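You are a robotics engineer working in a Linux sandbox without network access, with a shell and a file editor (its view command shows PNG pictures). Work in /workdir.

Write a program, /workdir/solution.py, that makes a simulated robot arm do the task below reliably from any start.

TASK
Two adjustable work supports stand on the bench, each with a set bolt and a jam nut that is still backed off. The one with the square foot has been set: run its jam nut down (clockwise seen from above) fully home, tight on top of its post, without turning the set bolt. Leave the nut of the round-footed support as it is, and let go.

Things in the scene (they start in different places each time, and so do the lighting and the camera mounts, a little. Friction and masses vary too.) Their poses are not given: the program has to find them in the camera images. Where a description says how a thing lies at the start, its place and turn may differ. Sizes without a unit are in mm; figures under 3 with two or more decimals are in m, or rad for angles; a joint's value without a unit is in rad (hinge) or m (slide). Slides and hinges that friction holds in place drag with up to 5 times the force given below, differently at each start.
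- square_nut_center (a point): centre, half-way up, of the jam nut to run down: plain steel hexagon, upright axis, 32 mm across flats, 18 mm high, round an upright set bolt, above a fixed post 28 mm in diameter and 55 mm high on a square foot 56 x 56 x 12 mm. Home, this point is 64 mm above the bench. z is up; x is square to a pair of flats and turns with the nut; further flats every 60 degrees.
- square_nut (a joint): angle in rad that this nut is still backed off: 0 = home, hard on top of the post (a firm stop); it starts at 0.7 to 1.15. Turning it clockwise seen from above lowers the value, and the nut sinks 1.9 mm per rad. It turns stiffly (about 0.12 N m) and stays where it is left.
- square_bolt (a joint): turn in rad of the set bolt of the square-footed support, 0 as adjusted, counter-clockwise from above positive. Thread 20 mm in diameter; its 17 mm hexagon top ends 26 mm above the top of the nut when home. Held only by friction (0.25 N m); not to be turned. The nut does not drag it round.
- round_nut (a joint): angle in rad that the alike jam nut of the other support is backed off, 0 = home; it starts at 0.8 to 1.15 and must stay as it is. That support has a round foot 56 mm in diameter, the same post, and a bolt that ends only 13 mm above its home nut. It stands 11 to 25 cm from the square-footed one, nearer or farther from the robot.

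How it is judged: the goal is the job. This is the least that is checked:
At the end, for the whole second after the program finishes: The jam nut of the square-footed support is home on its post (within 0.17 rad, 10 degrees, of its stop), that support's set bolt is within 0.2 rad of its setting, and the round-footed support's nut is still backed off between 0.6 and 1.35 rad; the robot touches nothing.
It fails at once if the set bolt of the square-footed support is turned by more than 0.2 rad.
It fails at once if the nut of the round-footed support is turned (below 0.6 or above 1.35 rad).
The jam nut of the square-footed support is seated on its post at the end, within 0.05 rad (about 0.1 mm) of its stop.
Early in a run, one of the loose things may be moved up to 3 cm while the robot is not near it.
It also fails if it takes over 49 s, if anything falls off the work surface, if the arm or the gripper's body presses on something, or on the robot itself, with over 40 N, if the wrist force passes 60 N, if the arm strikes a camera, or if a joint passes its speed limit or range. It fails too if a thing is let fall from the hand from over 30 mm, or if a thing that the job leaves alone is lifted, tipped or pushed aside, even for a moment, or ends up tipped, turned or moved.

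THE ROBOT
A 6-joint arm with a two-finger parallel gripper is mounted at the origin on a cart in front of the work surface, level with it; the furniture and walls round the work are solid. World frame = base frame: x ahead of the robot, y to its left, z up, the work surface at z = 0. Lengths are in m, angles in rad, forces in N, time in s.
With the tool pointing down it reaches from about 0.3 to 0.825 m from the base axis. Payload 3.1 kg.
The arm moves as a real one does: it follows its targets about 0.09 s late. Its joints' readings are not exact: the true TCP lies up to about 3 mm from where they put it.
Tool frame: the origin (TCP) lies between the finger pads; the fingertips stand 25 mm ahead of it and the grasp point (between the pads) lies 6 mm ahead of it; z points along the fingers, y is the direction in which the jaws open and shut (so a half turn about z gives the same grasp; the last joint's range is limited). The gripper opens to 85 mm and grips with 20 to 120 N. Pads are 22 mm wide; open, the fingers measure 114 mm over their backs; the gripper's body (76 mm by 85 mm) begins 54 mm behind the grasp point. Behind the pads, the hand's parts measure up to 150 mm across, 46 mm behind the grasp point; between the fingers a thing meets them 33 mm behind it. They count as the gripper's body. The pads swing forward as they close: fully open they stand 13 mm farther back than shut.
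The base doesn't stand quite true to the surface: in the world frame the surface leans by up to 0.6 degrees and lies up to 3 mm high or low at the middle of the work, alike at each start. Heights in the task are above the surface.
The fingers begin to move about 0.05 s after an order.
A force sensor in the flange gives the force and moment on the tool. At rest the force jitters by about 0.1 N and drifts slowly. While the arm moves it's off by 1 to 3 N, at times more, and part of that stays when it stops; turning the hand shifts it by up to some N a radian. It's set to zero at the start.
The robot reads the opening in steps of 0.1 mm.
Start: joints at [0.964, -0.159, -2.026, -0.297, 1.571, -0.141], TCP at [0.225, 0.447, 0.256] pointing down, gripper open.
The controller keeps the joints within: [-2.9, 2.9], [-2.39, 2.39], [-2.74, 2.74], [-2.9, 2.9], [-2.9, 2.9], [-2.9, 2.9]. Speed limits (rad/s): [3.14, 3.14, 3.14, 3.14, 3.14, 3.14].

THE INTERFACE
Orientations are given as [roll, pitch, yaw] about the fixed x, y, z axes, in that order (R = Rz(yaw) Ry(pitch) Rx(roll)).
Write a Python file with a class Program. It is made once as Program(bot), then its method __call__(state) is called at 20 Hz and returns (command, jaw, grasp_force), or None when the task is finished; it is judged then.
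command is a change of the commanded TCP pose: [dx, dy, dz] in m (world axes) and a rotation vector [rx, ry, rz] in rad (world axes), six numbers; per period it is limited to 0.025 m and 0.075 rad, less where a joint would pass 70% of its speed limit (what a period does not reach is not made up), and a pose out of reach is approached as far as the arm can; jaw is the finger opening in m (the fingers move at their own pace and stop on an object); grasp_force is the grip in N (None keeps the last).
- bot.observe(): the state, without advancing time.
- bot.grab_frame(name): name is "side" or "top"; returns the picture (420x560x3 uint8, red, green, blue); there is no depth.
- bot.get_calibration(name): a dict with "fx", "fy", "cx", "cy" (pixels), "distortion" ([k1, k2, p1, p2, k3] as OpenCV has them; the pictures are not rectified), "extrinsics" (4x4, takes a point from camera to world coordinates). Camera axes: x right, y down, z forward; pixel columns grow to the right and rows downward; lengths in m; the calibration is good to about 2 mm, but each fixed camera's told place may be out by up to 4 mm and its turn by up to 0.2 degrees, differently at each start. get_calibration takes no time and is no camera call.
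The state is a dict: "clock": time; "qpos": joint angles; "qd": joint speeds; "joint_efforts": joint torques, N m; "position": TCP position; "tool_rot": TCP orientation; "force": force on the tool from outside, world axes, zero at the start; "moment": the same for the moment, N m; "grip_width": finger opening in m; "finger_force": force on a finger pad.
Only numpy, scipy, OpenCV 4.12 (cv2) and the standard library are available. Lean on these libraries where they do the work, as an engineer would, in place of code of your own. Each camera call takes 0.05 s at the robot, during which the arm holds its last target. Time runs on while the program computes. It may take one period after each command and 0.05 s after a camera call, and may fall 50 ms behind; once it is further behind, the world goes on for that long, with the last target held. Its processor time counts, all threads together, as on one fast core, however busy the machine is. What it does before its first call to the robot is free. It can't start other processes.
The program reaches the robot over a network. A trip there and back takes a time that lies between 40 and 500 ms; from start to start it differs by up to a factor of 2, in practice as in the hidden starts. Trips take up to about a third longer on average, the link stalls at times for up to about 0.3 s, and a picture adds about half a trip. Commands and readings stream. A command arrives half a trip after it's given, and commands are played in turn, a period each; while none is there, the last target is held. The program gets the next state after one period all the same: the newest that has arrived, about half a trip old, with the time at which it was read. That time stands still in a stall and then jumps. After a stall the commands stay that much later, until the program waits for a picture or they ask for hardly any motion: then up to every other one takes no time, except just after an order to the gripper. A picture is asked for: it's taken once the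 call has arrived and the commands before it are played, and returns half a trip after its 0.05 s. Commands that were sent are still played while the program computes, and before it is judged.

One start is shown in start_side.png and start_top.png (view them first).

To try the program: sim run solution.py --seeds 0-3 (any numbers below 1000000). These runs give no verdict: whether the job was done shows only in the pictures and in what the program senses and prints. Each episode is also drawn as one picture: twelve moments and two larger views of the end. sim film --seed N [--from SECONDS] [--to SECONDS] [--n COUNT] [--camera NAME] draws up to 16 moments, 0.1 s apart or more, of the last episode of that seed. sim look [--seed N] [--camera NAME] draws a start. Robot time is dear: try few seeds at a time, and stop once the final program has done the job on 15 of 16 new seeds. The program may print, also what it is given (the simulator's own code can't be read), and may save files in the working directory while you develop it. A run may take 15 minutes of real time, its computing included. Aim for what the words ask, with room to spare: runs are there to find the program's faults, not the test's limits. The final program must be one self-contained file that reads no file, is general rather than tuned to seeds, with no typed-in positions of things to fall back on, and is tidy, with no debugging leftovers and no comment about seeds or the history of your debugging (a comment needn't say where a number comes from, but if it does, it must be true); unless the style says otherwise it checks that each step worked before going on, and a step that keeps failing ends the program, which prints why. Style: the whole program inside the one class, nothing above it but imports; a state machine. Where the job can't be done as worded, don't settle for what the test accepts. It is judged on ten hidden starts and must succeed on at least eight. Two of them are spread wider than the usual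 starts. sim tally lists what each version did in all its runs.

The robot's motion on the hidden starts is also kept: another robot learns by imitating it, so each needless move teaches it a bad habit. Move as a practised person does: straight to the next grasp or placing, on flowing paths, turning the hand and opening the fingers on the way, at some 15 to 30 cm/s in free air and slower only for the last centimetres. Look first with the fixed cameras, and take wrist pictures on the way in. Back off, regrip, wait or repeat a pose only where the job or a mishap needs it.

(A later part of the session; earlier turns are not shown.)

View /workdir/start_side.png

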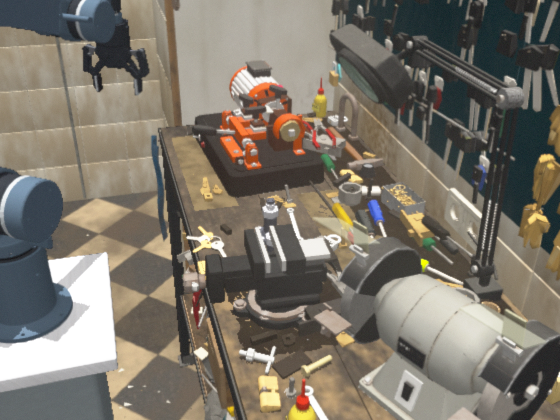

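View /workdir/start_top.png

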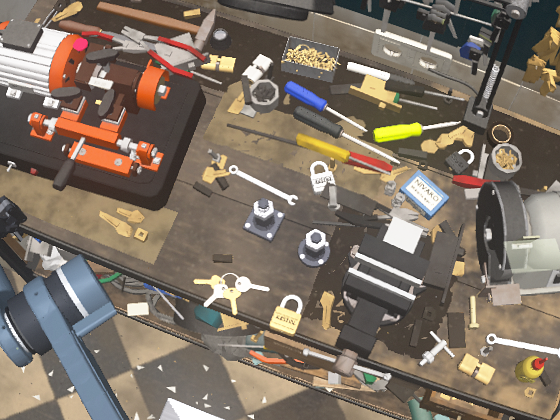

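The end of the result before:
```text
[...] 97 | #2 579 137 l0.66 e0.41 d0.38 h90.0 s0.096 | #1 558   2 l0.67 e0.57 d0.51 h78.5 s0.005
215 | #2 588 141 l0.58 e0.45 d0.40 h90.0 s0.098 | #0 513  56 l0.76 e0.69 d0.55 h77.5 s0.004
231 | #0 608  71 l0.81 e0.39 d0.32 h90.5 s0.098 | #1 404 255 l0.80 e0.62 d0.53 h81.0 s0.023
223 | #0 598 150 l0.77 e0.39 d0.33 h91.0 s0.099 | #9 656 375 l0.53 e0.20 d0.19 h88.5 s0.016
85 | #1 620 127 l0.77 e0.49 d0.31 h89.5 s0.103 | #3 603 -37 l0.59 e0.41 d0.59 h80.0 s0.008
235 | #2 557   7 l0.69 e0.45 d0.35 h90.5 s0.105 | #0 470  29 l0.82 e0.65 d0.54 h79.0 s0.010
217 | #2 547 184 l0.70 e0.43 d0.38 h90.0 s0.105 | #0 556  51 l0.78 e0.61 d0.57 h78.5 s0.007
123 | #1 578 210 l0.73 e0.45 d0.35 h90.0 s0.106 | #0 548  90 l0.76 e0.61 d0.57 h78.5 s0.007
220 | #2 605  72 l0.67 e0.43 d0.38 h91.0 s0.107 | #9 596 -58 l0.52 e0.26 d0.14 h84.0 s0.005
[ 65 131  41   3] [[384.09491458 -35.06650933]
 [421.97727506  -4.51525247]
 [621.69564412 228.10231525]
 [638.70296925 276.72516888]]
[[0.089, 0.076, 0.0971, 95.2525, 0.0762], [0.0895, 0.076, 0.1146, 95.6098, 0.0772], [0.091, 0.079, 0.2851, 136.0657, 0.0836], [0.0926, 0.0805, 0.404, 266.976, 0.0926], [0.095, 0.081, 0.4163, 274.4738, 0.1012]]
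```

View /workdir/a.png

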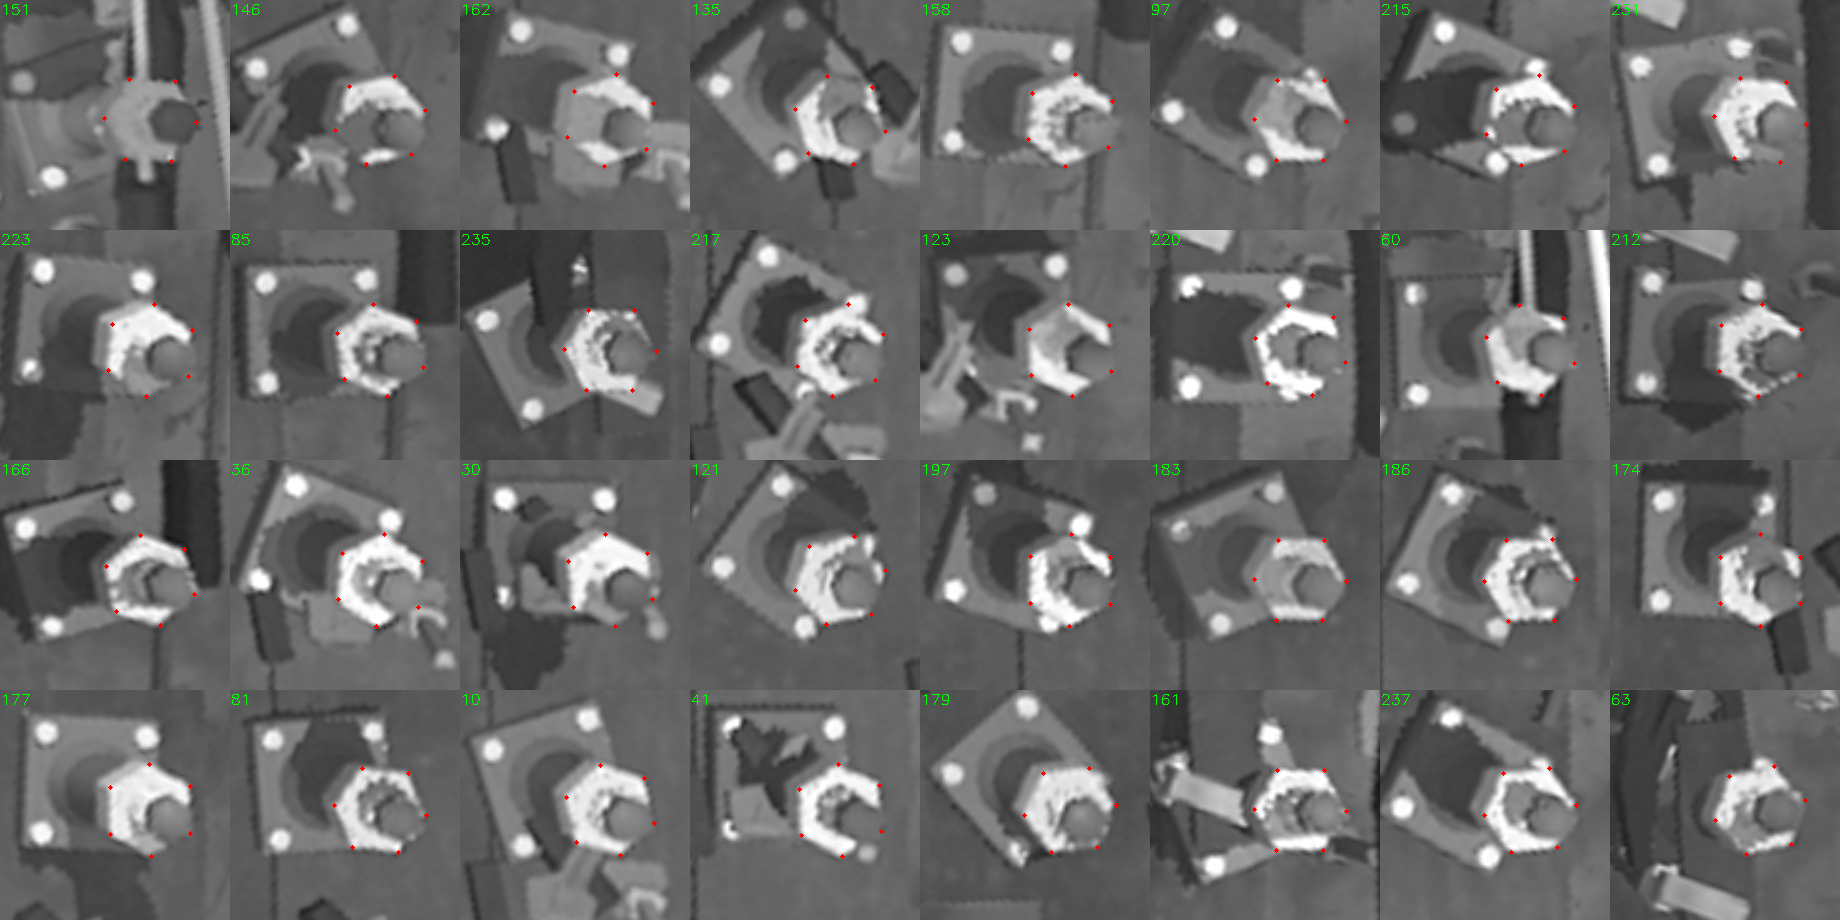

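```bash
cd /workdir; cp vis.py probe.py; cat >> probe.py <<'E'

    def __init__(s,bot):
        s.bot=bot;s.g=s.run();s.log=[];s.tag=''
    def __call__(s,st):
        s.st=st
        r=next(s.g,None)
        if s.tag:
            y=st['tool_rot'][2];R=np.array([[np.cos(y),np.sin(y),0],[-np.sin(y),np.cos(y),0],[0,0,1]])
            print(s.tag,'%.2f'%st['clock'],(R@(s.p-s.goal)*1e3).round(1),(R@(st['position']-s.goal)*1e3).round(1),'%.3f %.3f'%(s.yaw-s.y0,y-s.y0),(R@(st['force']-s.f0)).round(1),(R@st['moment']).round(2),'%.1f %.0f'%(st['grip_width']*1e3,st['finger_force']))
        return r
    def go(s,p,yaw,jaw,f):
        from scipy.spatial.transform import Rotation as Ro
        R=Ro.from_euler('xyz',[np.pi,0,yaw]);c=np.r_[p-s.p,(R*s.R.inv()).as_rotvec()];s.p=np.array(p);s.R=R;s.yaw=yaw
        return c,jaw,f
    def run(s):
        from scipy.spatial.transform import Rotation as Ro
        np.set_printoptions(suppress=True)
        c=s.bot.get_calibration('top');plan=s.rectify(s.bot.grab_frame('top'),c);eye=c['extrinsics'][:3,3]
        F=[dict(s.fit_support(plan,eye,x),l=l) for x,l in s.candidates(plan,eye)]
        f=max(F,key=lambda f:f['l']*f['edge']*f['dark']*np.exp(-.5*((f['h']-.091)/.005)**2))
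        s.goal=g=np.r_[f['c']/1e3+s.MAP_ORIGIN,.082];s.p=p0=s.st['position'].copy();s.R=Ro.from_euler('xyz',s.st['tool_rot']);ys=s.st['tool_rot'][2]
        s.y0=y=ys+(f['a']+np.pi/2-ys+np.pi/6)%(np.pi/3)-np.pi/6
        print(g,y)
        mj=lambda t:t*t*(3-2*t)
        h=g+[0,0,.1]
        for t in np.linspace(0,1,40):yield s.go(p0+(h-p0)*mj(t),ys+(y-ys)*mj(t),.06,20)
        for t in np.linspace(0,1,20):yield s.go(h+(g-h)*mj(t),y,.06,20)
        for t in range(8):yield s.go(g,y,.06,20)
        s.f0=s.st['force'].copy();print(s.f0,s.st['tool_rot']);s.tag='close'
        u=np.array([-np.sin(y),np.cos(y),0])
        for t in range(45):
            fy=(s.st['force']-s.f0)@u
            yield s.go(s.p+u*np.clip(fy*1e-5,-4e-4,4e-4),y,max(.06-t*.002,.02),20)
        s.tag='firm'
        for t in range(8):yield s.go(s.p,y,.02,50)
        s.tag='y+';yield s.go(s.p+u*.0007,y,.02,50)
        for t in range(8):yield s.go(s.p,y,.02,50)
        s.tag='y-x+';yield s.go(s.p-u*.0007+np.array([u[1],-u[0],0])*.0007,y,.02,50)
        for t in range(8):yield s.go(s.p,y,.02,50)
        s.tag='turn'
        for t in range(80):
            F=s.st['force']-s.f0
            if abs(s.st['moment'][2])>1.5:break
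            yield s.go(s.p+np.clip(F*6e-6,-3e-4,3e-4)-[0,0,.0019*.02],s.yaw-.02,.02,50)
        s.tag='hold'
        for t in range(8):yield s.go(s.p,s.yaw,.02,50)
        s.tag='open'
        for t in range(12):yield s.go(s.p,s.yaw,.06,50)
E
sim run probe.py --seeds 0
```

```text
seed 0: ran (12.89 s, 0.05 s of it while the program computed)
  peaks (forces smoothed over 0.04 s; joint_speed as a share of its limit): {'wrist_N': 13.26, 'joint_speed': 0.18}
  printed:
    [0.4335415 0.2198306 0.082    ] 0.7715038391950869
    [ 3.1329379  -1.16325236  0.048354  ] [ 3.13521443 -0.01530346  0.7693986 ]
    close 3.62 [0. 0. 0.] [ 4.5 -1.4  6. ] 0.000 -0.002 [0. 0. 0.] [-0.11 -0.03 -0.02] 60.0 0
    close 3.67 [ 0. -0.  0.] [ 4.4 -1.2  5.9] 0.000 -0.002 [ 0.1 -0.3 -0. ] [-0.11 -0.04 -0.03] 60.0 0
    close 3.71 [ 0. -0.  0.] [ 4.3 -1.   5.8] 0.000 -0.002 [-0.  -0.3 -0.1] [-0.11 -0.04 -0.03] 60.0 0
    close 3.77 [ 0. -0.  0.] [ 4.2 -0.8  5.6] 0.000 -0.001 [ 0.1 -0.2  0.1] [-0.11 -0.04 -0.03] 60.0 0
    close 3.82 [ 0. -0.  0.] [ 4.2 -0.7  5.6] 0.000 -0.001 [ 0.5 -0.4  0.2] [-0.11 -0.04 -0.03] 60.0 0
    close 3.84 [ 0. -0.  0.] [ 4.1 -0.6  5.5] 0.000 -0.001 [-0.1 -0.3  0.1] [-0.11 -0.03 -0.02] 60.0 0
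    close 3.90 [ 0. -0.  0.] [ 4.1 -0.6  5.5] 0.000 -0.001 [-0.  -0.6 -0.1] [-0.1  -0.04 -0.02] 58.1 0
    close 3.96 [ 0. -0.  0.] [ 4.  -0.5  5.4] 0.000 -0.001 [ 0.1 -0.5  0.4] [-0.1  -0.03 -0.02] 55.6 0
    close 4.01 [ 0. -0.  0.] [ 4.  -0.5  5.4] 0.000 -0.001 [ 0.4 -0.2  0.2] [-0.11 -0.04 -0.03] 53.5 0
    close 4.06 [ 0. -0.  0.] [ 4.  -0.5  5.4] 0.000 -0.001 [ 0.2 -0.2  0.4] [-0.1  -0.03 -0.02] 51.5 0
    close 4.12 [ 0. -0.  0.] [ 4.  -0.5  5.4] 0.000 -0.001 [ 0.1 -0.4  0.1] [-0.11 -0.04 -0.02] 48.9 0
    close 4.17 [ 0. -0.  0.] [ 4.  -0.5  5.3] 0.000 -0.001 [-0.1 -0.   0.1] [-0.1  -0.03 -0.03] 46.9 0
    close 4.21 [ 0. -0.  0.] [ 4.  -0.5  5.3] 0.000 -0.001 [ 0.  -0.2  0.2] [-0.1  -0.05 -0.03] 45.5 0
    close 4.27 [ 0. -0.  0.] [ 4.  -0.5  5.3] 0.000 -0.001 [ 0.2 -0.1  0.2] [-0.11 -0.04 -0.02] 42.8 0
    close 4.32 [ 0. -0.  0.] [ 4.  -0.5  5.3] 0.000 -0.001 [ 0.4 -0.   0.1] [-0.1  -0.03 -0.03] 40.8 0
    close 4.35 [ 0. -0.  0.] [ 4.1 -0.2  5.3] 0.000 -0.001 [-0.1 -0.1  0.1] [-0.07 -0.03 -0.03] 40.1 0
    close 4.42 [ 0. -0.  0.] [4.6 0.9 5.3] 0.000 -0.000 [0.4 2.3 1.7] [ 0.34  0.   -0.02] 36.9 1
    close 4.45 [-0. -0.  0.] [4.8 1.6 5.4] 0.000 0.001 [-0.2  0.3  0.5] [ 0.04  0.11 -0.02] 36.0 0
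    close 4.52 [-0. -0.  0.] [5.4 3.5 5.3] 0.000 0.005 [ 0.  -0.4 -0. ] [-0.12 -0.03 -0.02] 32.9 0
    close 4.55 [-0. -0.  0.] [5.4 3.8 5.4] 0.000 0.007 [ 0.2 -1.   0.7] [-0.11  0.01 -0.07] 32.1 3
    close 4.61 [-0. -0.  0.] [5.5 4.  5.5] 0.000 0.005 [ 0.2 -0.1  1.4] [-0.03 -0.   -0.08] 31.4 22
    close 4.67 [-0. -0.  0.] [5.5 3.9 5.5] 0.000 0.005 [-0.8 -0.6  3.3] [-0.03  0.03 -0.09] 31.4 23
    close 4.70 [-0. -0.  0.] [5.5 4.  5.5] 0.000 0.006 [-0.4 -0.2  2.5] [-0.07  0.04 -0.09] 31.4 22
    close 4.77 [-0. -0.  0.] [5.5 3.9 5.5] 0.000 0.006 [-0.6 -0.4  1.5] [-0.04  0.04 -0.1 ] 31.4 22
    close 4.82 [-0. -0.  0.] [5.5 3.9 5.5] 0.000 0.006 [-0.4 -0.4  2.6] [-0.04  0.04 -0.12] 31.4 23
    close 4.85 [-0. -0.  0.] [5.5 3.9 5.5] 0.000 0.007 [-0.6 -0.6  2.3] [-0.03  0.05 -0.12] 31.4 23
    close 4.91 [-0.  -0.1  0. ] [5.5 3.9 5.5] 0.000 0.007 [-0.2 -0.6  2.1] [-0.04  0.05 -0.14] 31.4 23
    close 4.97 [-0.  -0.1  0. ] [5.5 3.9 5.5] 0.000 0.007 [-0.3 -0.4  2.7] [-0.04  0.06 -0.14] 31.4 23
    close 5.02 [-0.  -0.1  0. ] [5.5 3.9 5.5] 0.000 0.007 [-0.6 -0.3  2.6] [-0.03  0.05 -0.14] 31.4 23
    close 5.06 [-0.  -0.1  0. ] [5.5 3.9 5.5] 0.000 0.007 [-0.4 -0.2  2.2] [-0.03  0.05 -0.14] 31.4 23
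    close 5.12 [-0.  -0.1  0. ] [5.5 3.9 5.5] 0.000 0.007 [-0.5 -0.3  2.5] [-0.01  0.05 -0.15] 31.4 23
    close 5.16 [-0.  -0.1  0. ] [5.5 3.9 5.5] 0.000 0.007 [-0.7 -0.1  2.4] [-0.03  0.05 -0.15] 31.4 23
    close 5.20 [-0.  -0.1  0. ] [5.5 3.9 5.5] 0.000 0.007 [-0.5 -0.1  2.2] [-0.03  0.05 -0.15] 31.4 23
    close 5.27 [-0.  -0.1  0. ] [5.5 3.9 5.5] 0.000 0.007 [-0.4 -0.5  2.5] [-0.02  0.05 -0.15] 31.4 23
    close 5.31 [-0.  -0.1  0. ] [5.5 3.9 5.5] 0.000 0.007 [-0.5 -0.3  2.2] [-0.02  0.05 -0.16] 31.4 23
    close 5.37 [-0.  -0.1  0. ] [5.5 3.9 5.5] 0.000 0.007 [-0.2 -0.6  2.6] [-0.02  0.04 -0.16] 31.4 23
    close 5.39 [-0.  -0.1  0. ] [5.5 3.9 5.5] 0.000 0.007 [-0.5 -0.2  2.5] [-0.02  0.04 -0.14] 31.4 23
    close 5.46 [-0.  -0.1  0. ] [5.5 3.9 5.5] 0.000 0.007 [-0.8 -0.5  2.4] [-0.02  0.06 -0.14] 31.4 23
    close 5.52 [-0.  -0.1  0. ] [5.5 3.9 5.5] 0.000 0.007 [-0.7 -0.3  2.5] [-0.03  0.05 -0.15] 31.4 23
    close 5.57 [-0.  -0.1  0. ] [5.5 3.9 5.5] 0.000 0.007 [-0.7 -0.4  2.5] [-0.02  0.05 -0.14] 31.4 23
    close 5.61 [-0.  -0.1  0. ] [5.5 3.9 5.5] 0.000 0.007 [-0.3 -0.3  2.7] [-0.02  0.04 -0.14] 31.4 23
    close 5.65 [-0.  -0.1  0. ] [5.5 3.9 5.5] 0.000 0.007 [-0.5 -0.   2.7] [-0.02  0.05 -0.15] 31.4 23
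    close 5.72 [-0.  -0.1  0. ] [5.5 3.9 5.5] 0.000 0.008 [-0.3 -0.1  2.1] [-0.02  0.04 -0.15] 31.4 23
    close 5.76 [-0.  -0.1  0. ] [5.5 3.9 5.5] 0.000 0.008 [-0.4 -0.4  2.4] [-0.02  0.05 -0.15] 31.4 23
    close 5.81 [-0.  -0.1  0. ] [5.5 3.9 5.5] 0.000 0.007 [-0.1  0.1  2.4] [-0.01  0.06 -0.13] 31.4 23
    firm 5.86 [-0.  -0.1  0. ] [5.6 3.8 5.5] 0.000 0.006 [-0.5  0.2  2.9] [ 0.02  0.11 -0.12] 31.4 23
    firm 5.92 [-0.  -0.1  0. ] [5.5 3.6 5.5] 0.000 0.005 [-0.5  1.6  3.6] [ 0.45  0.13 -0.1 ] 31.4 23
    firm 5.95 [-0.  -0.1  0. ] [5.5 3.5 5.5] 0.000 0.005 [-0.4  2.5  3.7] [ 0.61  0.09 -0.08] 31.4 23
    firm 6.02 [-0.  -0.1  0. ] [5.6 3.3 5.7] 0.000 0.005 [0.3 6.2 4.2] [ 1.36  0.18 -0.07] 30.5 54
    firm 6.06 [-0.  -0.1  0. ] [5.6 3.2 5.7] 0.000 0.004 [-0.5  6.6  3.3] [ 1.6   0.26 -0.07] 30.5 54
    firm 6.12 [-0.  -0.1  0. ] [5.5 3.2 5.6] 0.000 0.004 [-1.   7.4  9.5] [ 1.62  0.17 -0.07] 30.5 55
    firm 6.17 [-0.  -0.1  0. ] [5.5 3.2 5.7] 0.000 0.004 [-0.8  7.6  6.2] [ 1.68  0.2  -0.07] 30.5 55
    firm 6.21 [-0.  -0.1  0. ] [5.5 3.2 5.7] 0.000 0.004 [-0.7  7.4  6. ] [ 1.69  0.2  -0.07] 30.5 55
    y+ 6.26 [0.  0.6 0. ] [5.5 3.2 5.6] 0.000 0.004 [-0.7  7.4  7.7] [ 1.67  0.18 -0.07] 30.5 55
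    y+ 6.32 [0.  0.6 0. ] [5.5 3.2 5.7] 0.000 0.004 [-0.6  7.2  6.6] [ 1.68  0.18 -0.07] 30.5 55
    y+ 6.37 [0.  0.6 0. ] [5.5 3.2 5.6] 0.000 0.004 [-0.8  7.4  7.4] [ 1.68  0.18 -0.07] 30.5 55
    y+ 6.40 [0.  0.6 0. ] [5.5 3.2 5.6] 0.000 0.004 [-0.8  7.3  7.2] [ 1.69  0.18 -0.07] 30.5 55
    y+ 6.47 [0.  0.6 0. ] [5.5 3.2 5.6] 0.000 0.004 [-0.7  7.5  7.4] [ 1.68  0.19 -0.07] 30.5 55
    y+ 6.52 [0.  0.6 0. ] [5.5 3.2 5.6] 0.000 0.004 [-0.6  7.3  7.2] [ 1.68  0.18 -0.07] 30.5 55
    y+ 6.57 [0.  0.6 0. ] [5.5 3.2 5.6] 0.000 0.004 [-0.8  7.2  6.9] [ 1.69  0.18 -0.08] 30.5 55
    y+ 6.60 [0.  0.6 0. ] [5.5 3.2 5.6] 0.000 0.004 [-0.6  7.2  7.3] [ 1.68  0.18 -0.07] 30.5 55
    y+ 6.67 [0.  0.6 0. ] [5.5 3.2 5.6] 0.000 0.004 [-0.8  7.3  7.1] [ 1.68  0.19 -0.06] 30.5 55
    y-x+ 6.72 [ 0.7 -0.1  0. ] [5.5 3.2 5.6] 0.000 0.004 [-1.   7.5  7.2] [ 1.69  0.19 -0.07] 30.5 55
    y-x+ 6.77 [ 0.7 -0.1  0. ] [5.5 3.2 5.6] 0.000 0.004 [-0.7  7.2  7.3] [ 1.68  0.19 -0.07] 30.5 55
    y-x+ 6.82 [ 0.7 -0.1  0. ] [5.5 3.2 5.6] 0.000 0.004 [-0.4  7.3  7. ] [ 1.7   0.19 -0.07] 30.5 55
    y-x+ 6.87 [ 0.7 -0.1  0. ] [5.5 3.2 5.6] 0.000 0.004 [-0.7  7.5  7.1] [ 1.69  0.18 -0.06] 30.5 55
    y-x+ 6.92 [ 0.7 -0.1  0. ] [5.5 3.2 5.6] 0.000 0.004 [-0.8  7.4  7.1] [ 1.69  0.18 -0.08] 30.5 55
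    y-x+ 6.96 [ 0.7 -0.1  0. ] [5.6 3.2 5.6] 0.000 0.004 [-1.1  7.8  9.6] [ 1.77  0.29 -0.08] 30.5 55
    y-x+ 7.00 [ 0.7 -0.1  0. ] [5.6 3.2 5.6] 0.000 0.004 [-1.   8.1 10.4] [ 1.77  0.31 -0.07] 30.5 55
    y-x+ 7.05 [ 0.7 -0.1  0. ] [5.6 3.2 5.6] 0.000 0.004 [-1.4  7.6 10.7] [ 1.78  0.31 -0.08] 30.5 55
    y-x+ 7.12 [ 0.7 -0.1  0. ] [5.6 3.2 5.6] 0.000 0.004 [-1.3  7.7 10.5] [ 1.78  0.32 -0.07] 30.5 55
    turn 7.17 [ 0.7 -0.1  0. ] [5.6 3.2 5.6] -0.020 0.004 [-1.3  7.9 10.7] [ 1.79  0.32 -0.06] 30.5 55
    turn 7.22 [ 0.7 -0.   0.1] [5.6 3.2 5.6] -0.040 0.004 [-1.5  7.9 10.4] [ 1.78  0.31 -0.07] 30.5 55
    turn 7.27 [0.7 0.  0.1] [5.6 3.2 5.6] -0.060 0.004 [-1.5  8.2 10.4] [ 1.78  0.32 -0.07] 30.5 55
    turn 7.32 [0.7 0.1 0.1] [5.6 3.2 5.6] -0.080 0.004 [-1.4  7.8 10.5] [ 1.78  0.32 -0.08] 30.5 55
    turn 7.37 [0.7 0.1 0.1] [5.6 3.2 5.6] -0.100 0.003 [-1.1  7.9 10.4] [ 1.75  0.31 -0.02] 30.5 55
    turn 7.41 [0.6 0.2 0.1] [5.5 3.2 5.6] -0.120 -0.008 [-1.3  7.2 10.3] [1.57 0.27 0.06] 30.5 55
    turn 7.46 [0.6 0.2 0.2] [5.5 3.2 5.6] -0.140 -0.022 [-0.9  6.2  9.3] [1.39 0.24 0.06] 30.5 55
    turn 7.51 [0.6 0.3 0.2] [5.4 3.2 5.6] -0.160 -0.038 [-0.4  5.8  8.6] [1.33 0.17 0.06] 30.5 55
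    turn 7.56 [0.6 0.3 0.2] [5.3 3.2 5.5] -0.180 -0.058 [0.4 4.9 7.7] [1.21 0.06 0.06] 30.5 55
    turn 7.62 [0.6 0.4 0.2] [5.1 3.2 5.5] -0.200 -0.081 [0.7 4.2 6.7] [ 1.08 -0.06  0.06] 30.5 55
    turn 7.66 [0.6 0.4 0.2] [5.  3.1 5.5] -0.220 -0.098 [1.  3.8 6.1] [ 1.03 -0.12  0.06] 30.5 55
    turn 7.72 [0.6 0.4 0.2] [4.9 3.1 5.4] -0.240 -0.122 [2.  3.2 5. ] [ 0.91 -0.22  0.06] 30.5 55
    turn 7.76 [0.6 0.5 0.2] [4.8 3.1 5.4] -0.260 -0.139 [2.2 3.  4.7] [ 0.85 -0.29  0.06] 30.5 55
    turn 7.80 [0.6 0.5 0.2] [4.7 3.1 5.4] -0.280 -0.156 [2.8 2.4 4. ] [ 0.78 -0.36  0.06] 30.5 55
    turn 7.85 [0.7 0.5 0.1] [4.6 3.1 5.4] -0.300 -0.176 [2.9 1.6 3.3] [ 0.71 -0.44  0.07] 30.5 54
    turn 7.92 [0.7 0.5 0.1] [4.5 3.1 5.3] -0.320 -0.203 [3.9 2.1 2.5] [ 0.62 -0.55  0.07] 30.5 54
    turn 7.96 [0.7 0.5 0.1] [4.4 3.  5.3] -0.340 -0.219 [3.3 0.9 1.6] [ 0.58 -0.58  0.07] 30.5 54
    turn 8.02 [0.7 0.6 0.1] [4.3 3.  5.3] -0.360 -0.243 [3.9 0.  1. ] [ 0.52 -0.68  0.06] 30.5 54
    turn 8.06 [0.7 0.6 0. ] [4.2 3.  5.2] -0.380 -0.260 [ 4.9  0.1 -0. ] [ 0.47 -0.75  0.05] 30.5 54
    turn 8.12 [ 0.7  0.6 -0. ] [4.1 2.9 5.2] -0.400 -0.283 [ 4.7 -0.1  0.2] [ 0.41 -0.8   0.07] 30.5 54
    turn 8.17 [ 0.7  0.6 -0. ] [4.  2.9 5.1] -0.420 -0.304 [ 4.3 -0.5  1.5] [ 0.4  -0.77  0.06] 30.5 54
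    turn 8.22 [ 0.7  0.6 -0.1] [4.  2.9 5.1] -0.440 -0.324 [ 4.6 -0.7  1.9] [ 0.37 -0.8   0.07] 30.5 54
    turn 8.27 [ 0.8  0.6 -0.1] [3.9 2.8 5.1] -0.460 -0.344 [ 5.3 -1.1  1.8] [ 0.33 -0.81  0.06] 30.5 54
    turn 8.31 [ 0.8  0.6 -0.1] [3.9 2.8 5. ] -0.480 -0.361 [ 5.  -1.7  2.4] [ 0.31 -0.82  0.06] 30.5 54
    turn 8.37 [ 0.8  0.6 -0.2] [3.8 2.8 5. ] -0.500 -0.384 [ 5.2 -2.6  2.1] [ 0.25 -0.85  0.05] 30.5 54
    turn 8.42 [ 0.8  0.6 -0.2] [3.7 2.7 4.9] -0.520 -0.404 [ 5.5 -2.2  2.7] [ 0.23 -0.85  0.06] 30.5 54
    turn 8.45 [ 0.8  0.6 -0.2] [3.7 2.7 4.9] -0.540 -0.418 [ 5.7 -2.2  3.1] [ 0.22 -0.87  0.05] 30.5 54
    turn 8.51 [ 0.9  0.6 -0.2] [3.6 2.6 4.9] -0.560 -0.441 [ 6.5 -2.   2.6] [ 0.18 -0.89  0.05] 30.5 54
    turn 8.57 [ 0.9  0.6 -0.2] [3.6 2.6 4.8] -0.580 -0.465 [ 6.6 -3.2  2.8] [ 0.13 -0.89  0.06] 30.5 54
    turn 8.61 [ 0.9  0.6 -0.3] [3.5 2.6 4.8] -0.600 -0.482 [ 6.1 -4.   2.7] [ 0.09 -0.89  0.05] 30.5 54
    turn 8.66 [ 0.9  0.6 -0.3] [3.5 2.5 4.7] -0.620 -0.502 [ 6.2 -4.4  2.8] [ 0.06 -0.89  0.06] 30.5 54
    turn 8.72 [ 1.   0.6 -0.3] [3.4 2.5 4.7] -0.640 -0.525 [ 6.8 -4.3  4.2] [ 0.03 -0.91  0.05] 30.5 55
    turn 8.77 [ 1.   0.6 -0.3] [3.4 2.4 4.7] -0.660 -0.545 [ 7.5 -4.5  3.5] [-0.01 -0.89  0.05] 30.5 55
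    turn 8.81 [ 1.   0.6 -0.3] [3.4 2.4 4.6] -0.680 -0.562 [ 7.1 -4.6  3.9] [-0.03 -0.9   0.06] 30.5 55
    turn 8.85 [ 1.1  0.6 -0.3] [3.3 2.3 4.6] -0.700 -0.579 [ 6.7 -4.5  3.9] [-0.07 -0.89  0.06] 30.5 55
    turn 8.92 [ 1.1  0.6 -0.3] [3.3 2.3 4.5] -0.720 -0.605 [ 6.8 -5.3  4.9] [-0.13 -0.87  0.04] 30.5 55
    turn 8.97 [ 1.1  0.6 -0.4] [3.3 2.2 4.5] -0.740 -0.626 [ 6.5 -6.2  5.3] [-0.17 -0.84  0.04] 30.5 55
    turn 9.02 [ 1.1  0.6 -0.4] [3.2 2.1 4.4] -0.760 -0.646 [ 6.8 -5.6  5.3] [-0.13 -0.78  0.03] 30.5 55
    turn 9.06 [ 1.2  0.5 -0.4] [3.2 2.1 4.4] -0.780 -0.663 [ 6.3 -5.7  5.3] [-0.12 -0.75  0.04] 30.5 55
    turn 9.09 [ 1.2  0.5 -0.4] [3.2 2.  4.4] -0.800 -0.676 [ 6.4 -5.9  5.8] [-0.14 -0.73  0.03] 30.5 55
    turn 9.17 [ 1.2  0.5 -0.4] [3.2 1.9 4.3] -0.820 -0.707 [ 7.  -6.1  5.7] [-0.17 -0.67  0.03] 30.5 55
    turn 9.22 [ 1.3  0.5 -0.4] [3.3 1.9 4.3] -0.840 -0.727 [ 5.9 -7.   4.8] [-0.22 -0.51  0.03] 30.5 55
    turn 9.27 [ 1.3  0.5 -0.4] [3.3 1.8 4.2] -0.860 -0.747 [ 6.5 -6.5  5.3] [-0.23 -0.44  0.04] 30.5 55
    turn 9.30 [ 1.3  0.5 -0.4] [3.3 1.8 4.2] -0.880 -0.760 [ 6.  -7.   4.8] [-0.25 -0.39  0.03] 30.5 55
    turn 9.37 [ 1.3  0.5 -0.4] [3.3 1.7 4.2] -0.900 -0.787 [ 6.2 -6.9  4.6] [-0.29 -0.31  0.02] 30.5 55
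    turn 9.41 [ 1.4  0.4 -0.4] [3.3 1.7 4.1] -0.920 -0.803 [ 5.3 -7.1  6. ] [-0.31 -0.28  0.03] 30.5 55
    turn 9.45 [ 1.4  0.4 -0.4] [3.3 1.6 4.1] -0.940 -0.820 [ 5.8 -7.3  5.5] [-0.31 -0.27  0.03] 30.5 55
    turn 9.45 [ 1.4  0.4 -0.4] [3.3 1.6 4.1] -0.960 -0.820 [ 5.8 -7.3  5.5] [-0.31 -0.27  0.03] 30.5 55
    turn 9.56 [ 1.4  0.4 -0.4] [3.3 1.5 4. ] -0.980 -0.863 [ 6.  -7.6  5.7] [-0.36 -0.18  0.02] 30.5 55
    turn 9.62 [ 1.5  0.4 -0.4] [3.3 1.5 4. ] -1.000 -0.882 [ 6.2 -8.1  6.1] [-0.38 -0.15  0.01] 30.5 55
    turn 9.67 [ 1.5  0.3 -0.4] [3.3 1.4 3.9] -1.020 -0.897 [ 5.5 -8.8  6.4] [-0.41 -0.13  0.02] 30.5 55
    turn 9.72 [ 1.5  0.3 -0.4] [3.3 1.4 3.9] -1.040 -0.914 [ 5.5 -8.6  5.7] [-0.43 -0.11  0.01] 30.5 55
    turn 9.77 [ 1.6  0.3 -0.4] [3.3 1.3 3.9] -1.060 -0.934 [ 5.3 -8.4  6.4] [-0.45 -0.06  0.02] 30.5 55
    turn 9.81 [ 1.6  0.3 -0.4] [3.3 1.3 3.8] -1.080 -0.950 [ 5.8 -9.   6.4] [-0.47 -0.04  0.01] 30.5 55
    turn 9.85 [ 1.6  0.2 -0.4] [3.3 1.3 3.8] -1.100 -0.966 [ 6.1 -8.7  7. ] [-0.49 -0.02  0.01] 30.5 55
    turn 9.92 [ 1.6  0.2 -0.4] [3.3 1.2 3.7] -1.120 -0.993 [ 5.7 -9.   6.6] [-0.53  0.02  0.  ] 30.5 55
    turn 9.96 [ 1.7  0.2 -0.4] [3.3 1.2 3.7] -1.140 -1.010 [ 5.6 -9.8  6.6] [-0.58  0.05  0.  ] 30.5 55
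    turn 10.02 [ 1.7  0.2 -0.4] [3.3 1.1 3.7] -1.160 -1.033 [ 5.1 -9.6  6.5] [-0.62  0.11  0.01] 30.5 55
    turn 10.06 [ 1.7  0.2 -0.4] [3.3 1.1 3.6] -1.180 -1.049 [ 6.1 -8.8  7.3] [-0.65  0.13 -0.01] 30.5 55
    turn 10.12 [ 1.8  0.1 -0.4] [3.3 1.  3.6] -1.200 -1.073 [ 6.6 -9.9  7.2] [-0.71  0.18 -0.  ] 30.5 55
    turn 10.15 [ 1.8  0.1 -0.4] [3.3 1.  3.5] -1.220 -1.086 [ 6.  -9.7  7.4] [-0.74  0.19 -0.01] 30.5 55
    turn 10.22 [ 1.8  0.1 -0.4] [3.4 0.9 3.5] -1.240 -1.113 [  5.4 -11.4   8.1] [-0.94  0.23  0.  ] 30.5 55
    turn 10.27 [ 1.9  0.  -0.4] [3.4 0.9 3.5] -1.260 -1.131 [  5.7 -12.    8.4] [-1.07  0.25  0.23] 30.5 55
    turn 10.31 [ 1.9 -0.  -0.4] [3.4 0.9 3.4] -1.280 -1.146 [  6.3 -12.9   9.2] [-1.2   0.26  0.55] 30.5 55
    turn 10.37 [ 1.9 -0.1 -0.3] [3.3 0.9 3.4] -1.300 -1.167 [  6.4 -14.   10.1] [-1.44  0.23  1.02] 30.5 55
    turn 10.42 [ 2.  -0.1 -0.3] [3.2 1.  3.4] -1.320 -1.184 [  7.1 -14.7  11.2] [-1.74  0.11  1.41] 30.5 55
    hold 10.46 [ 2.  -0.1 -0.3] [3.2 0.9 3.4] -1.320 -1.199 [  7.1 -14.8  11. ] [-1.79  0.07  1.73] 30.5 55
    hold 10.52 [ 2.  -0.  -0.3] [3.4 0.9 3.4] -1.320 -1.223 [  9.7 -14.7   9.4] [-1.69 -0.36  1.73] 30.5 55
    hold 10.56 [ 2.   0.  -0.3] [3.5 0.9 3.4] -1.320 -1.239 [ 10.5 -14.7   9.8] [-1.71 -0.46  1.82] 30.5 56
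    hold 10.62 [ 2.   0.  -0.3] [3.6 0.9 3.4] -1.320 -1.261 [ 11.8 -15.    9.8] [-1.73 -0.6   1.95] 30.5 58
    hold 10.67 [ 2.   0.1 -0.3] [3.7 0.8 3.4] -1.320 -1.280 [ 12.8 -14.7  10.2] [-1.71 -0.68  2.06] 30.5 61
    hold 10.70 [ 2.   0.1 -0.3] [3.8 0.8 3.4] -1.320 -1.289 [ 12.8 -14.3   9.9] [-1.66 -0.69  2.1 ] 30.5 62
    hold 10.75 [ 2.   0.1 -0.3] [3.9 0.8 3.4] -1.320 -1.295 [ 11.9 -14.7   9.8] [-1.68 -0.69  2.12] 30.5 63
    hold 10.81 [ 2.   0.1 -0.3] [3.9 0.8 3.4] -1.320 -1.297 [ 12.3 -14.8   9.9] [-1.69 -0.72  2.14] 30.5 63
    open 10.86 [ 2.   0.1 -0.3] [3.9 0.8 3.4] -1.320 -1.298 [ 12.5 -14.6   9.9] [-1.69 -0.72  2.15] 30.5 63
    open 10.91 [ 2.   0.1 -0.3] [3.9 0.8 3.4] -1.320 -1.298 [ 12.6 -14.4   9.9] [-1.7  -0.72  2.16] 30.5 63
    open 10.94 [ 2.   0.1 -0.3] [3.9 0.8 3.4] -1.320 -1.298 [ 12.5 -14.7   9.9] [-1.69 -0.73  2.15] 30.5 63
    open 11.02 [ 2.   0.1 -0.3] [3.9 0.8 3.4] -1.320 -1.298 [ 12.4 -14.7   9.7] [-1.7  -0.71  2.15] 30.5 63
    open 11.07 [ 2.   0.1 -0.3] [4.1 0.5 3. ] -1.320 -1.309 [14.5 -9.4  0.3] [-0.65 -1.07 -0.07] 34.1 1
    open 11.11 [ 2.   0.2 -0.3] [ 4.7 -0.5  2.3] -1.320 -1.315 [10.9 -9.  -1. ] [-0.31 -0.47 -0.16] 40.1 0
    open 11.15 [ 2.   0.2 -0.3] [ 5.8 -0.9  2.6] -1.320 -1.320 [10.9 -8.5  0. ] [-0.29 -0.5  -0.15] 46.2 0
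    open 11.21 [ 2.   0.2 -0.3] [ 6.6 -1.1  2.8] -1.320 -1.323 [11.1 -8.  -0.6] [-0.27 -0.5  -0.15] 54.9 0
    open 11.27 [ 2.   0.2 -0.3] [ 6.1 -0.1  3.3] -1.320 -1.323 [10.6 -7.9  0.2] [-0.24 -0.46 -0.14] 59.9 0
    open 11.31 [ 2.   0.2 -0.3] [6.  0.4 3.6] -1.320 -1.323 [10.9 -8.3 -0.1] [-0.26 -0.48 -0.15] 60.0 0
    open 11.37 [ 2.   0.2 -0.3] [5.6 1.1 3.9] -1.320 -1.323 [10.6 -8.3  0.1] [-0.24 -0.47 -0.15] 60.0 0
    open 11.42 [ 2.   0.2 -0.3] [5.2 1.7 4.1] -1.320 -1.323 [11.3 -8.6 -0.3] [-0.25 -0.49 -0.16] 60.0 0
    open 11.47 [ 2.   0.2 -0.3] [4.8 2.1 4.2] -1.320 -1.322 [10.9 -8.2 -0.5] [-0.25 -0.48 -0.15] 60.0 0
seed 0 drawn, picture: /workdir/pics/film_12_0.png
1 run
```

View /workdir/pics/film_12_0.png

```bash
cd /workdir; cat > tri.py <<'E'
import pickle,cv2,numpy as np
d=pickle.load(open('data/s0.pk','rb'))
def ray(c,p):
    K=np.array([[c['fx'],0,c['cx']],[0,c['fy'],c['cy']],[0,0,1]]);u=cv2.undistortPoints(np.array([[p]],float),K,c['distortion'])[0,0];r=c['extrinsics'][:3,:3]@np.r_[u,1];return c['extrinsics'][:3,3],r/np.linalg.norm(r)
for n,a,b in [('vise jaw +y end',(385,259),(283,224)),('vise jaw2',(378,274),(266,226)),('cutter wheel',(183,104),(294,125)),('cutter handle',(74,196),(202,129)),('bolt',(212,231),(239,183))]:
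    (o,r),(p,s)=ray(d['ctop'],a),ray(d['cside'],b);t=np.linalg.lstsq(np.c_[r,-s],p-o,rcond=None)[0];print(n,(o+r*t[0]).round(3),(p+s*t[1]).round(3))
E
python3 tri.py
```

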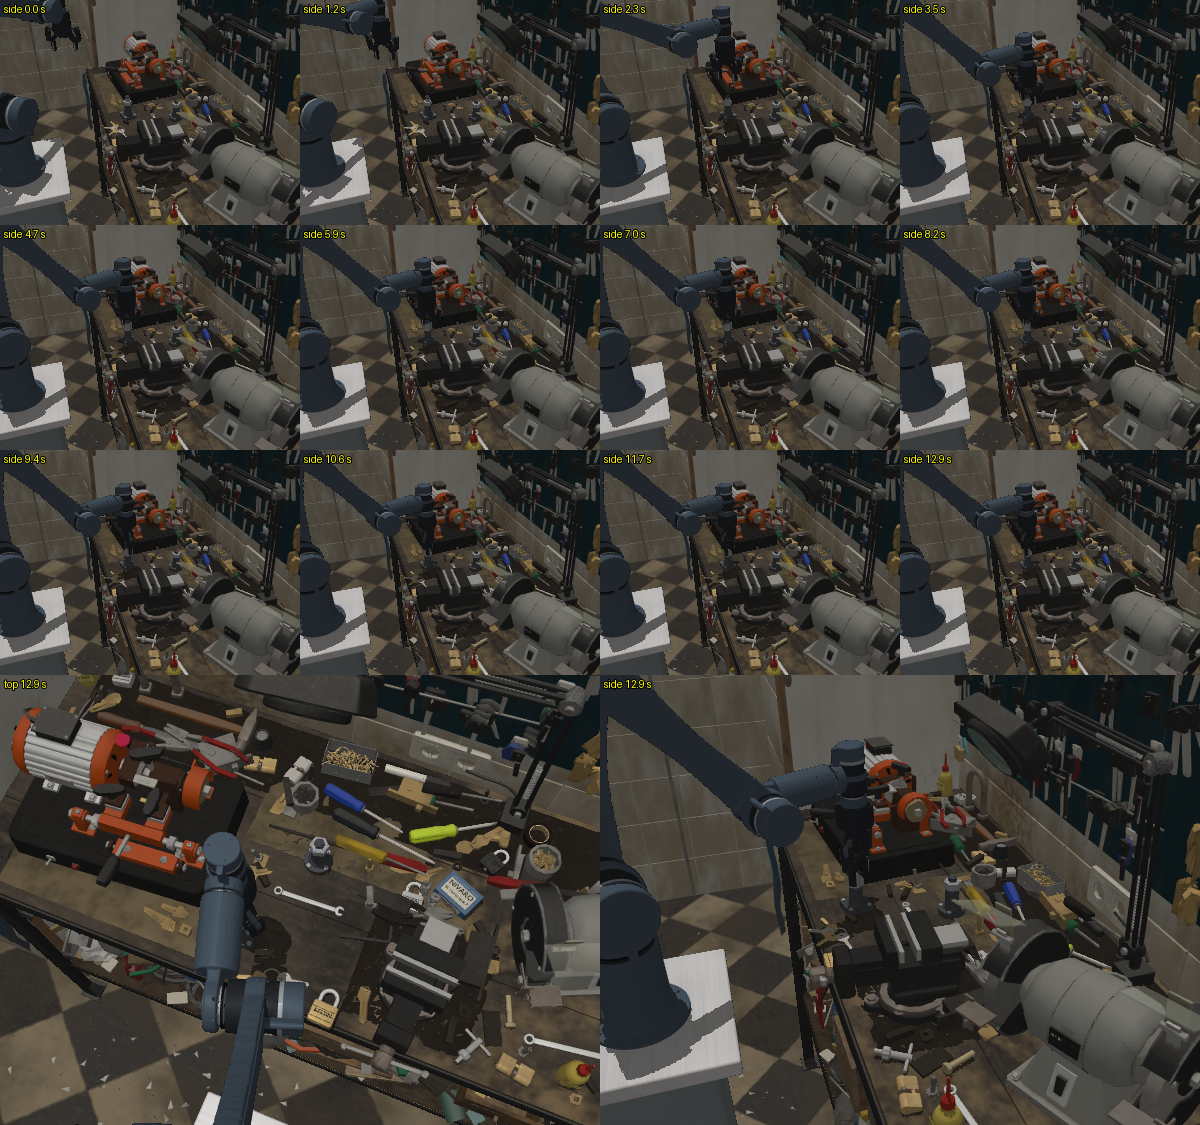

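```text
vise jaw +y end [ 0.473 -0.057  0.152] [ 0.446 -0.055  0.143]
vise jaw2 [ 0.447 -0.055  0.154] [ 0.415 -0.054  0.144]
cutter wheel [0.602 0.334 0.152] [0.595 0.335 0.149]
cutter handle [0.397 0.442 0.125] [0.396 0.442 0.125]
bolt [0.437 0.215 0.09 ] [0.43  0.216 0.088]
```

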